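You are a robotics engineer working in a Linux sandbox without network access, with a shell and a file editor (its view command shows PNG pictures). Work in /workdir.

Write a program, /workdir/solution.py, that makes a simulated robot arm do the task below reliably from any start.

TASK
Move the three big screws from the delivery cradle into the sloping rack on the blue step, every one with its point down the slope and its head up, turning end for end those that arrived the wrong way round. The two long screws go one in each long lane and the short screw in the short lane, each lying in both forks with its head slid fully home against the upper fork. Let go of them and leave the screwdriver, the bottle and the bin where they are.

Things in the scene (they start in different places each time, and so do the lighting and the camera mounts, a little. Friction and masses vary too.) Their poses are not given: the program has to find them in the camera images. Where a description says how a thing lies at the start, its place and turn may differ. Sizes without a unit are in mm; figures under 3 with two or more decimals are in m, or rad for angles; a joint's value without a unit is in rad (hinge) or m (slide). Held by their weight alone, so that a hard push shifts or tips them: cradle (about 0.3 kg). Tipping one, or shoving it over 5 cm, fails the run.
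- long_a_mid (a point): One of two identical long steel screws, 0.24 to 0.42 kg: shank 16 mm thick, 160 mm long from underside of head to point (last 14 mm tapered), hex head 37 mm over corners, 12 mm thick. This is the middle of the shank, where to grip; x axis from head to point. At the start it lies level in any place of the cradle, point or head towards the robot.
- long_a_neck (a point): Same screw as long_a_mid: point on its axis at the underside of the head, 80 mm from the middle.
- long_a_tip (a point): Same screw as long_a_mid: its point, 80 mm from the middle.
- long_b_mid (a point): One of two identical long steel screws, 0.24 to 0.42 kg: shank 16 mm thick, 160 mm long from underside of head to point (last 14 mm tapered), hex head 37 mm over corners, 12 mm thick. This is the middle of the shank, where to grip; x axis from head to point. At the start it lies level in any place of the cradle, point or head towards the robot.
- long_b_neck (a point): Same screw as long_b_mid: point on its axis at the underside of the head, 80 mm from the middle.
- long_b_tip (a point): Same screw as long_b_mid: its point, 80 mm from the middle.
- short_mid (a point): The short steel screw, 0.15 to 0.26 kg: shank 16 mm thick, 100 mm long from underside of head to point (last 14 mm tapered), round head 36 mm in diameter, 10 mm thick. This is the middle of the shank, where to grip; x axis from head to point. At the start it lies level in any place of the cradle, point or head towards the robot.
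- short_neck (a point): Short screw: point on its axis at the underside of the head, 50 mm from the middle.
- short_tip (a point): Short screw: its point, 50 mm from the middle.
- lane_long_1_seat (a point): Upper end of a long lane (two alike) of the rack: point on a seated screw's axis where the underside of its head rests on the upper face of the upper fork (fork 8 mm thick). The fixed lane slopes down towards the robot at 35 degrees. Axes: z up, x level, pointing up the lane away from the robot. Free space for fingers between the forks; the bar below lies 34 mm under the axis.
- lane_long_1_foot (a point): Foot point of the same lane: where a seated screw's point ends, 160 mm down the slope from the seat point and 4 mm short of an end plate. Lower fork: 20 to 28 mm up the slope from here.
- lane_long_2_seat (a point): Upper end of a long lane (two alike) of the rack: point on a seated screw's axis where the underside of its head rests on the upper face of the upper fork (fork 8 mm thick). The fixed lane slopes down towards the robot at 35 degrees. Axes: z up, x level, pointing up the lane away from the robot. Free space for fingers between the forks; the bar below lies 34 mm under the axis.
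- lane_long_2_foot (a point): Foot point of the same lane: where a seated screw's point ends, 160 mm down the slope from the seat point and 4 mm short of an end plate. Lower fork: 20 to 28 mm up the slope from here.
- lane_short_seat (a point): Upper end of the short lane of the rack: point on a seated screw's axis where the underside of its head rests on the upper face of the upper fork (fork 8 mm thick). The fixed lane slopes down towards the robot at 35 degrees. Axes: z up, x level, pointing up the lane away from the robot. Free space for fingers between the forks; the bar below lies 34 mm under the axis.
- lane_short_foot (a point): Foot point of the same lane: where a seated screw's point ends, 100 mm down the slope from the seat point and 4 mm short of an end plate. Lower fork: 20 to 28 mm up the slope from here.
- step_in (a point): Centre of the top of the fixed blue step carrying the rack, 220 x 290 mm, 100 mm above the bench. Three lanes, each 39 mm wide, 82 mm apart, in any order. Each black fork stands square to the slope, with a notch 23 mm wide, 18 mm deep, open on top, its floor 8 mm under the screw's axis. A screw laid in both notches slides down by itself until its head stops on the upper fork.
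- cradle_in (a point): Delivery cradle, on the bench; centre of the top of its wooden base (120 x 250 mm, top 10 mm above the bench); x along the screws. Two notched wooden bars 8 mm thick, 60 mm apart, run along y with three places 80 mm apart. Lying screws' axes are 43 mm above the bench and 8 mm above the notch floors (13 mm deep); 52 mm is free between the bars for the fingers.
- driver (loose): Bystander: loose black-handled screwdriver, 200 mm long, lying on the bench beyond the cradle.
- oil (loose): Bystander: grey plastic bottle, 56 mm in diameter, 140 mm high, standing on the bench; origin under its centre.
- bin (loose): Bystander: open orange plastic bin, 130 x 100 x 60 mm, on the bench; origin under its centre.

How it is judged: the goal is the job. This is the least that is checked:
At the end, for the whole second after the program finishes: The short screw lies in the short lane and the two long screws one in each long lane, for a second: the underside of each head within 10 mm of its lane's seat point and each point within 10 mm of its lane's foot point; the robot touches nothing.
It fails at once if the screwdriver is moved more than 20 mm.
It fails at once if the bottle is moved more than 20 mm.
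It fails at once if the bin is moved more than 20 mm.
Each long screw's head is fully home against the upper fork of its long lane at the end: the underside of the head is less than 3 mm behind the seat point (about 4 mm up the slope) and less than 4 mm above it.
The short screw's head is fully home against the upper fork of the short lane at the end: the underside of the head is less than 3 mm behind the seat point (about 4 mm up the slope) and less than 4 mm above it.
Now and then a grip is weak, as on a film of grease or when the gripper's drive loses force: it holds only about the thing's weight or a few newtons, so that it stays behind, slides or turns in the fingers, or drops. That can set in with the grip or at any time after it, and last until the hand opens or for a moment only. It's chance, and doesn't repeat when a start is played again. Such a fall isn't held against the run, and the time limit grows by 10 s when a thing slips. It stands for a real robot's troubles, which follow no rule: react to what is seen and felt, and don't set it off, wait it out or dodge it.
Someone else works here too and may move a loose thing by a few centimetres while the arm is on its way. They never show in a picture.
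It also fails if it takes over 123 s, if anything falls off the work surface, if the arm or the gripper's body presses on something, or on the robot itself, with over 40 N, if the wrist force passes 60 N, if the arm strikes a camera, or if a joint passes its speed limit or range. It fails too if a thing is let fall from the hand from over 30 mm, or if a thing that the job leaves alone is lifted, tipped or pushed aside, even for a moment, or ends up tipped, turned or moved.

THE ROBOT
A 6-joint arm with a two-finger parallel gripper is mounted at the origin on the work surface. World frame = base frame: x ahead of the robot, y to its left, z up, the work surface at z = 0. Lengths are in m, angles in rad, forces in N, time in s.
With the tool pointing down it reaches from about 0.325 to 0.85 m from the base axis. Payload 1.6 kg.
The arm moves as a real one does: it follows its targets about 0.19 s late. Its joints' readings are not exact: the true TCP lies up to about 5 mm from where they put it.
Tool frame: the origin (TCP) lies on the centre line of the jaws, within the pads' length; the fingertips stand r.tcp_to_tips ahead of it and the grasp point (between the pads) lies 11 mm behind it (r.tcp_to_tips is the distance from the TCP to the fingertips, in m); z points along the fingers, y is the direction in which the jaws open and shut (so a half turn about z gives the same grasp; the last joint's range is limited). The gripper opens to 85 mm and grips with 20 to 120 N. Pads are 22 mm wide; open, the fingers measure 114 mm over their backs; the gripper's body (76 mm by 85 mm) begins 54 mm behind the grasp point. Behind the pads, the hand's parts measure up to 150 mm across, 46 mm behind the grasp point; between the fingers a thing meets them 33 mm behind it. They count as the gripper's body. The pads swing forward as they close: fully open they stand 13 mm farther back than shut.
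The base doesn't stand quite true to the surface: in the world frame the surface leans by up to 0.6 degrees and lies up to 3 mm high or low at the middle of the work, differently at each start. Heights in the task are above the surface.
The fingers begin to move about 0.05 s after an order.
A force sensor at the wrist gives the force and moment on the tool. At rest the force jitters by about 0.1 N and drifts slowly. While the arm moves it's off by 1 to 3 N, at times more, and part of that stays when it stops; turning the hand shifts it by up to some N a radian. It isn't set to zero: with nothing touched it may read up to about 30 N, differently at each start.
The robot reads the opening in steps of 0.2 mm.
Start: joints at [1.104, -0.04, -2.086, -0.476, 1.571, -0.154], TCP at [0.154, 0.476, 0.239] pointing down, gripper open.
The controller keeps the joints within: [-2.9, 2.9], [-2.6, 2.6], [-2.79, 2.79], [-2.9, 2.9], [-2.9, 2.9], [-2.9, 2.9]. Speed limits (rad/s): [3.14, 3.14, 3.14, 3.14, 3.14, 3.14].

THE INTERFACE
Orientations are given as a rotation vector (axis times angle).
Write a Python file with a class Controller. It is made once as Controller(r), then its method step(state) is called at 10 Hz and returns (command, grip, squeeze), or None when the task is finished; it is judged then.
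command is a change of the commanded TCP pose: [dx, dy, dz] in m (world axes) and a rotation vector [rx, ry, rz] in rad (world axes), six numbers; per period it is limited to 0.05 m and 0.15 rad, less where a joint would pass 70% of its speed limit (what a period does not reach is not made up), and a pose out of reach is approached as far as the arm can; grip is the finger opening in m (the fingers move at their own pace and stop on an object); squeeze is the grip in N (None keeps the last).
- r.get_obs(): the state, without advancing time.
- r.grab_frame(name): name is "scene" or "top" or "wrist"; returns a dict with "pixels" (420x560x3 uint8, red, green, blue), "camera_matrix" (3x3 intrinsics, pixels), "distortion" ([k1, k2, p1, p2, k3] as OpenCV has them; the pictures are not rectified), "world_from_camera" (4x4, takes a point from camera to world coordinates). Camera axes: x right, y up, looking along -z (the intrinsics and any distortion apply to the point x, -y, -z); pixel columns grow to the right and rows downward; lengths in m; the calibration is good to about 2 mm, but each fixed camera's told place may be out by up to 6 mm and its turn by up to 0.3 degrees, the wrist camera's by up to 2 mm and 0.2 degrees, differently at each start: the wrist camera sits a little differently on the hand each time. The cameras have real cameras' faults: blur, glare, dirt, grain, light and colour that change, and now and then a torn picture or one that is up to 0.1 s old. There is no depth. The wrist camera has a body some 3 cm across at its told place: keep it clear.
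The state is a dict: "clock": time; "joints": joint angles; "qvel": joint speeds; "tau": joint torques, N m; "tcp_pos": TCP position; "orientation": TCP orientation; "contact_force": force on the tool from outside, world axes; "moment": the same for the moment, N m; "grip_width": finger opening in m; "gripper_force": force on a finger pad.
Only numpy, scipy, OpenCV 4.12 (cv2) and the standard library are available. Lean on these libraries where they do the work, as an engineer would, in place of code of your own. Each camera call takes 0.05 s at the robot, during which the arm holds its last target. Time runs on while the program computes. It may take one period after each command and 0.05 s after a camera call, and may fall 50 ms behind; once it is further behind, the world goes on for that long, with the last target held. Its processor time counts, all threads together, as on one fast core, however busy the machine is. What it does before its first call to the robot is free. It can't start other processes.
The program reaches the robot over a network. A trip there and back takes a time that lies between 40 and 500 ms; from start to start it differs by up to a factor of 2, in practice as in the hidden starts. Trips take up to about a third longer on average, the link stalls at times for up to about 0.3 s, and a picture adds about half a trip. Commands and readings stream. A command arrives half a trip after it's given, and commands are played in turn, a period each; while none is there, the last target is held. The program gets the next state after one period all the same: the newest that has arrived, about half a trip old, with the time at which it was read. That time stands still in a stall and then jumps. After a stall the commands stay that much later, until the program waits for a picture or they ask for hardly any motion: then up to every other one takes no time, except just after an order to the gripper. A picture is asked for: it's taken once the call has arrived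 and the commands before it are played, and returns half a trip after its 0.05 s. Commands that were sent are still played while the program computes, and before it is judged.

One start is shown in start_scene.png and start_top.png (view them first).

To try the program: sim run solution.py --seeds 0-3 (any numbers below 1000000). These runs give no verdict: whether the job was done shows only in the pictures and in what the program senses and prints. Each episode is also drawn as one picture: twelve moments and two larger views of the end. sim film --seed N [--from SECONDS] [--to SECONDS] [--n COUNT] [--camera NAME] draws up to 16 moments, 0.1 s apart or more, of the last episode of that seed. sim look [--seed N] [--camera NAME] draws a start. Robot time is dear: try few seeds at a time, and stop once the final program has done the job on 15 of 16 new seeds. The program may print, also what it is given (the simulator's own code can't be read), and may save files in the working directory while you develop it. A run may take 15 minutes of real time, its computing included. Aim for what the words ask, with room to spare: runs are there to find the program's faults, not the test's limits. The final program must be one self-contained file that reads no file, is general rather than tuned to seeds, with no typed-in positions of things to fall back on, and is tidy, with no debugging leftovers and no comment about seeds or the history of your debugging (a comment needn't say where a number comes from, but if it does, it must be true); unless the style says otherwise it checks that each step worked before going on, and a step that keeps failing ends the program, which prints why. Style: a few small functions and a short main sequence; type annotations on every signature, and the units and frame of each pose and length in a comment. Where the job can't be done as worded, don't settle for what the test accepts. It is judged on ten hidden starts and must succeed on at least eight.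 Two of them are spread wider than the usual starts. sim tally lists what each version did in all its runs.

View /workdir/start_scene.png

View /workdir/start_top.png

```bash
cd /workdir; ls -la; sim --help; sim run --help; sim look --help; sim film --help; nproc; python3 -V
```

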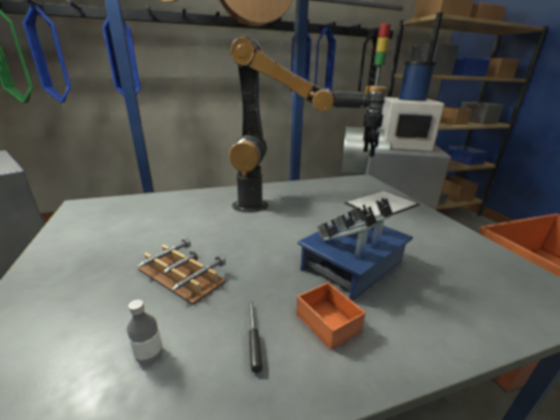

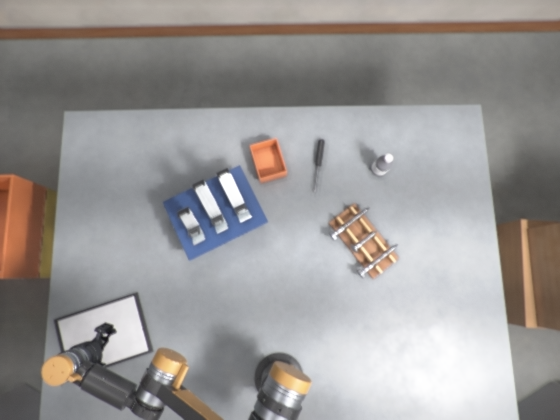

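```text
total 504
drwxr-xr-x  3 agent agent   4096 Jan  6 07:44 .
drwxr-xr-x 23 root  root    4096 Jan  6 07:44 ..
drwxr-xr-x  2 agent agent   4096 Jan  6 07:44 pics
-rw-r--r--  1 agent agent 261748 Jan  1  1970 start_scene.png
-rw-r--r--  1 agent agent 237854 Jan  1  1970 start_top.png
usage: sim [-h] {run,look,film,tally} ...

positional arguments:
  {run,look,film,tally}

options:
  -h, --help            show this help message and exit
usage: sim run [-h] [--seeds SEEDS] [--film] program

positional arguments:
  program

options:
  -h, --help     show this help message and exit
  --seeds SEEDS
  --film
usage: sim look [-h] [--seed SEED] [--camera CAMERA]

options:
  -h, --help       show this help message and exit
  --seed SEED
  --camera CAMERA
usage: sim film [-h] [--seed SEED] [--from START] [--to STOP] [--n N]
                [--camera CAMERA]

options:
  -h, --help       show this help message and exit
  --seed SEED
  --from START
  --to STOP
  --n N
  --camera CAMERA
4
Python 3.13.15
```

```bash
cd /workdir; for s in 1 2 3 4 5 6; do sim look --seed $s --camera top; done; sim look --seed 1 --camera wrist; ls pics; python3 -c "import cv2,scipy,numpy;print(cv2.__version__,scipy.__version__,numpy.__version__)"; python3 -c "import matplotlib"
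```

```text
picture: /workdir/pics/look_1.png
picture: /workdir/pics/look_2.png
picture: /workdir/pics/look_3.png
picture: /workdir/pics/look_4.png
picture: /workdir/pics/look_5.png
picture: /workdir/pics/look_6.png
picture: /workdir/pics/look_7.png
look_1.png
look_2.png
look_3.png
look_4.png
look_5.png
look_6.png
look_7.png
4.12.0 1.16.1 2.3.5
Traceback (most recent call last):
  File "<string>", line 1, in <module>
    import matplotlib
ModuleNotFoundError: No module named 'matplotlib'
```

```bash
cd /workdir; python3 -c "
import cv2,numpy as np
im=[cv2.imread(f'pics/look_{i}.png') for i in range(1,8)]
print([i.shape for i in im])
cv2.imwrite('m.png',np.vstack([np.hstack(im[:3]),np.hstack(im[3:6])]))"
```

View /workdir/m.png

View /workdir/pics/look_7.png

```text
[(420, 560, 3), (420, 560, 3), (420, 560, 3), (420, 560, 3), (420, 560, 3), (420, 560, 3), (420, 560, 3)]
```

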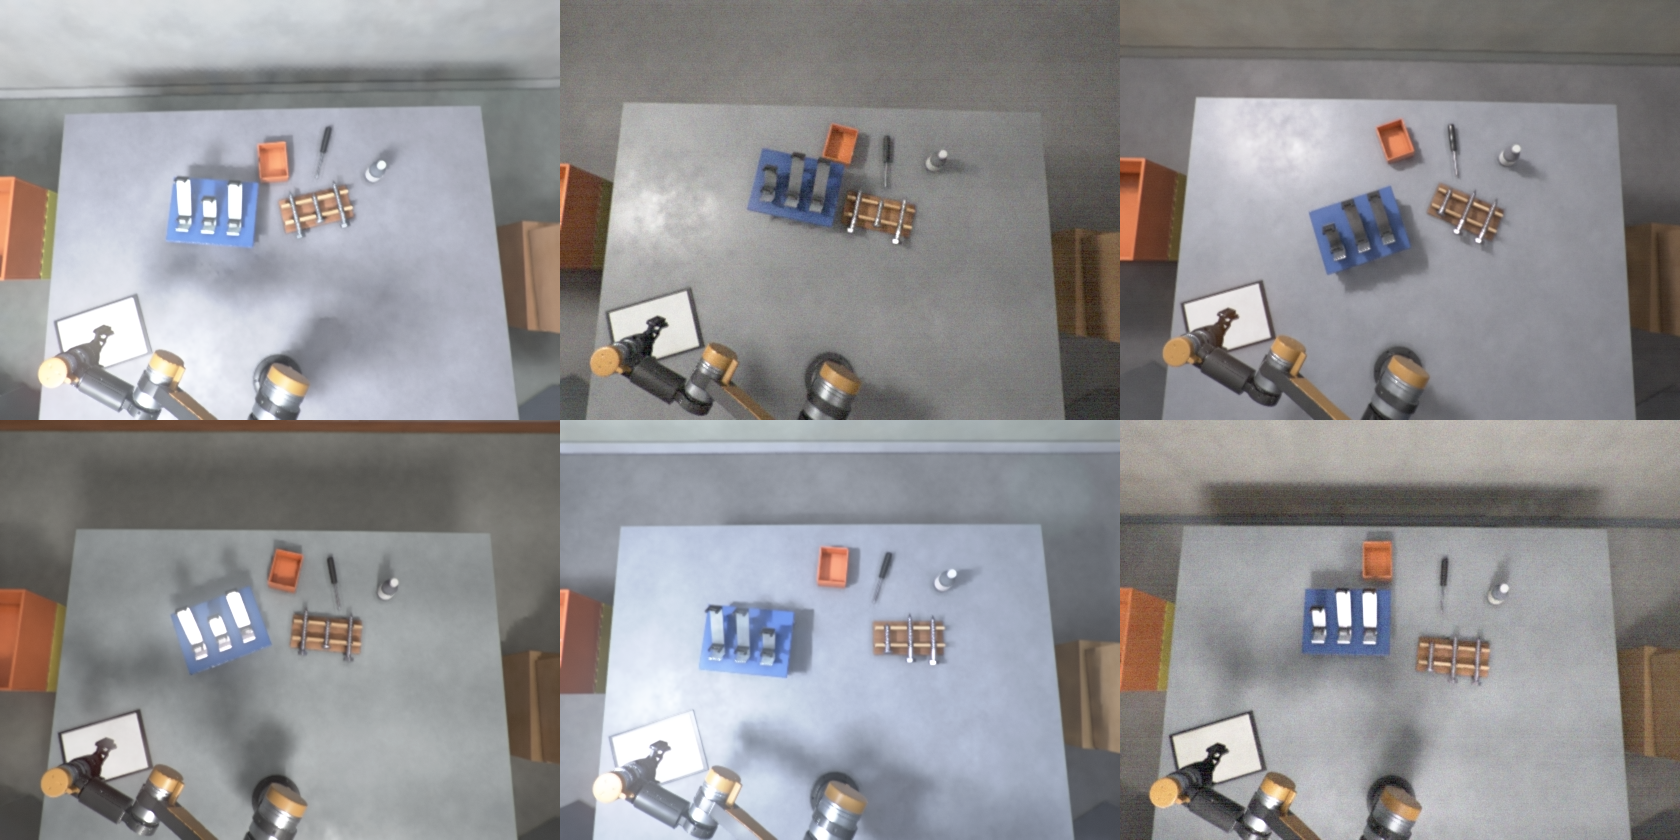

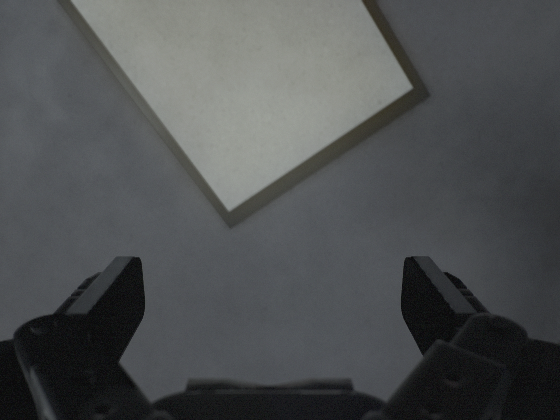

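```bash
cd /workdir; mkdir -p d; cat > probe.py <<'E'
import numpy as np, pickle, time
np.set_printoptions(precision=4,suppress=True,linewidth=160)
class Controller:
    def __init__(s,r):
        s.r=r; s.n=0
        print([a for a in dir(r) if not a.startswith('_')], r.tcp_to_tips)
        print(r.get_obs())
        for c in ['top','scene','wrist']:
            f=r.grab_frame(c); print(c,r.get_obs()['clock'],{k:v for k,v in f.items() if k!='pixels'})
    def step(s,st):
        s.n+=1
        print(s.n,round(st['clock'],3),np.array(st['tcp_pos']),np.array(st['contact_force']),st['grip_width'],st['gripper_force'])
        if s.n>30: return None
        return ([0,0,0.02 if 3<s.n<9 else 0,0,0,0],0.085 if s.n<15 else 0,40)
E
sim run probe.py --seeds 1
```

```text
seed 1: ran (5.61 s)
  peaks (forces smoothed over 0.04 s; joint_speed as a share of its limit): {'wrist_N': 1.06, 'joint_speed': 0.19}
  printed:
    ['Unreachable', 'get_obs', 'grab_frame', 'tcp_to_tips'] 0.008
    {'clock': 0.0, 'joints': array([ 1.1054, -0.0398, -2.0864, -0.4734,  1.5725, -0.1538]), 'qvel': array([-0.0003,  0.0001, -0.0018, -0.0003,  0.0025,  0.0022]), 'tau': array([ -0.1327, -19.7872,  19.7849,  -4.306 ,   0.0016,   0.0042]), 'tcp_pos': array([0.1527, 0.4756, 0.2388]), 'orientation': array([-2.5389, -1.8495,  0.0045]), 'contact_force': array([ 0.6874, -4.3977, -1.9928]), 'moment': array([-0.0424,  0.02  , -0.0476]), 'gripper_force': 0.0, 'grip_width': 0.085428}
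    top 0.2583 {'camera_matrix': array([[379.9337,   0.    , 279.43  ],
           [  0.    , 379.435 , 208.17  ],
           [  0.    ,   0.    ,   1.    ]]), 'distortion': array([-0.0513,  0.063 , -0.0003,  0.0013, -0.0217]), 'world_from_camera': array([[-0.0202,  0.9859, -0.1659,  0.3523],
           [-0.9998, -0.0204,  0.0008, -0.0097],
           [-0.0026,  0.1659,  0.9861,  1.3509],
           [ 0.    ,  0.    ,  0.    ,  1.    ]])}
    scene 0.65 {'camera_matrix': array([[295.  ,   0.  , 283.75],
           [  0.  , 295.  , 225.75],
           [  0.  ,   0.  ,   1.  ]]), 'distortion': array([-0.015,  0.   ,  0.   ,  0.   ,  0.   ]), 'world_from_camera': array([[ 0.416 , -0.4316,  0.8004,  1.1949],
           [ 0.9094,  0.1945, -0.3677, -0.3013],
           [ 0.003 ,  0.8808,  0.4734,  0.5265],
           [ 0.    ,  0.    ,  0.    ,  1.    ]])}
    wrist 1.025 {'camera_matrix': array([[428.3912,   0.    , 276.7963],
           [  0.    , 428.3912, 189.9787],
           [  0.    ,   0.    ,   1.    ]]), 'distortion': array([0., 0., 0., 0., 0.]), 'world_from_camera': array([[ 0.9519,  0.2956,  0.0812,  0.172 ],
           [-0.3065,  0.9193,  0.2467,  0.5372],
           [-0.0017, -0.2598,  0.9657,  0.3734],
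           [ 0.    ,  0.    ,  0.    ,  1.    ]])}
    1 1.025 [0.1528 0.4756 0.2388] [ 0.5371 -4.3595 -2.1427] 0.085428 0.0
    2 1.075 [0.1528 0.4756 0.2388] [ 0.7821 -4.2243 -1.9529] 0.085428 0.0
    3 1.233 [0.1528 0.4756 0.2388] [ 0.5283 -4.4418 -2.1118] 0.085428 0.0
    4 1.342 [0.1528 0.4756 0.2388] [ 0.7067 -4.4193 -1.8632] 0.08505 0.0
    5 1.4 [0.1527 0.4756 0.2388] [ 0.6218 -4.4513 -1.8477] 0.08505 0.0
    6 1.5 [0.1528 0.4756 0.2388] [ 0.6781 -4.6143 -2.1233] 0.08505 0.0
    7 1.65 [0.1528 0.4756 0.2392] [ 0.583  -4.0062 -2.7979] 0.08505 0.0
    8 1.725 [0.1527 0.4756 0.2438] [ 0.2462 -4.5471 -3.1968] 0.08505 0.0
    9 1.842 [0.1531 0.4763 0.2607] [ 0.8399 -4.0227 -1.0904] 0.08505 0.0
    10 1.933 [0.1532 0.4765 0.2766] [ 1.4396 -4.0554 -2.5643] 0.08505 0.0
    11 2.042 [0.1533 0.4766 0.2971] [ 0.4163 -4.0624 -1.9356] 0.08505 0.0
    12 2.117 [0.1533 0.4767 0.3118] [ 0.4497 -4.0274 -2.3932] 0.08505 0.0
    13 2.225 [0.1534 0.4769 0.3297] [ 1.7202 -3.8267 -0.8762] 0.08505 0.0
    14 2.3 [0.1532 0.4765 0.3351] [ 1.1582 -4.0819 -1.4774] 0.08505 0.0
    15 2.442 [0.1531 0.476  0.338 ] [ 0.4721 -4.1055 -1.9555] 0.08505 0.0
    16 2.525 [0.1533 0.4758 0.3385] [ 0.7879 -4.1857 -2.0484] 0.08505 0.0
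    17 2.617 [0.1535 0.4758 0.3389] [ 0.7779 -4.2436 -1.8617] 0.08505 0.0
    18 2.742 [0.1537 0.4757 0.3391] [ 0.6438 -4.5471 -2.2586] 0.083538 0.0
    19 2.842 [0.1538 0.4757 0.3392] [ 0.6463 -4.1403 -2.0889] 0.070497 0.0
    20 2.95 [0.1538 0.4757 0.3392] [ 0.7369 -4.1783 -2.194 ] 0.054810000000000005 0.0
    21 3.0 [0.1538 0.4757 0.3392] [ 0.3752 -4.2026 -1.9426] 0.04725 0.0
    22 3.092 [0.1539 0.4757 0.3393] [ 0.6414 -4.0594 -2.057 ] 0.033075 0.0
    23 3.175 [0.1539 0.4757 0.3392] [ 0.6775 -4.2052 -2.1101] 0.019656 0.0
    24 3.342 [0.1538 0.4757 0.3393] [ 0.6978 -4.0632 -2.1819] 0.0 0.0
    25 3.45 [0.1539 0.4757 0.3393] [ 0.5399 -3.9657 -2.1398] 0.0 0.0
    26 3.525 [0.1538 0.4757 0.3393] [ 0.7073 -4.3842 -1.9264] 0.0 0.0
    27 3.642 [0.1539 0.4757 0.3393] [ 0.8333 -4.1278 -2.119 ] 0.0 0.0
    28 3.742 [0.1538 0.4757 0.3393] [ 0.6422 -4.1606 -2.0043] 0.0 0.0
    29 3.85 [0.1538 0.4757 0.3393] [ 0.7071 -4.1268 -2.0462] 0.0 0.0
    30 3.933 [0.1538 0.4757 0.3393] [ 0.5045 -4.1711 -1.9613] 0.0 0.0
    31 4.042 [0.1538 0.4757 0.3393] [ 0.5325 -4.1346 -2.0401] 0.0 0.0
seed 1 drawn, picture: /workdir/pics/film_1_1.png
1 run
```

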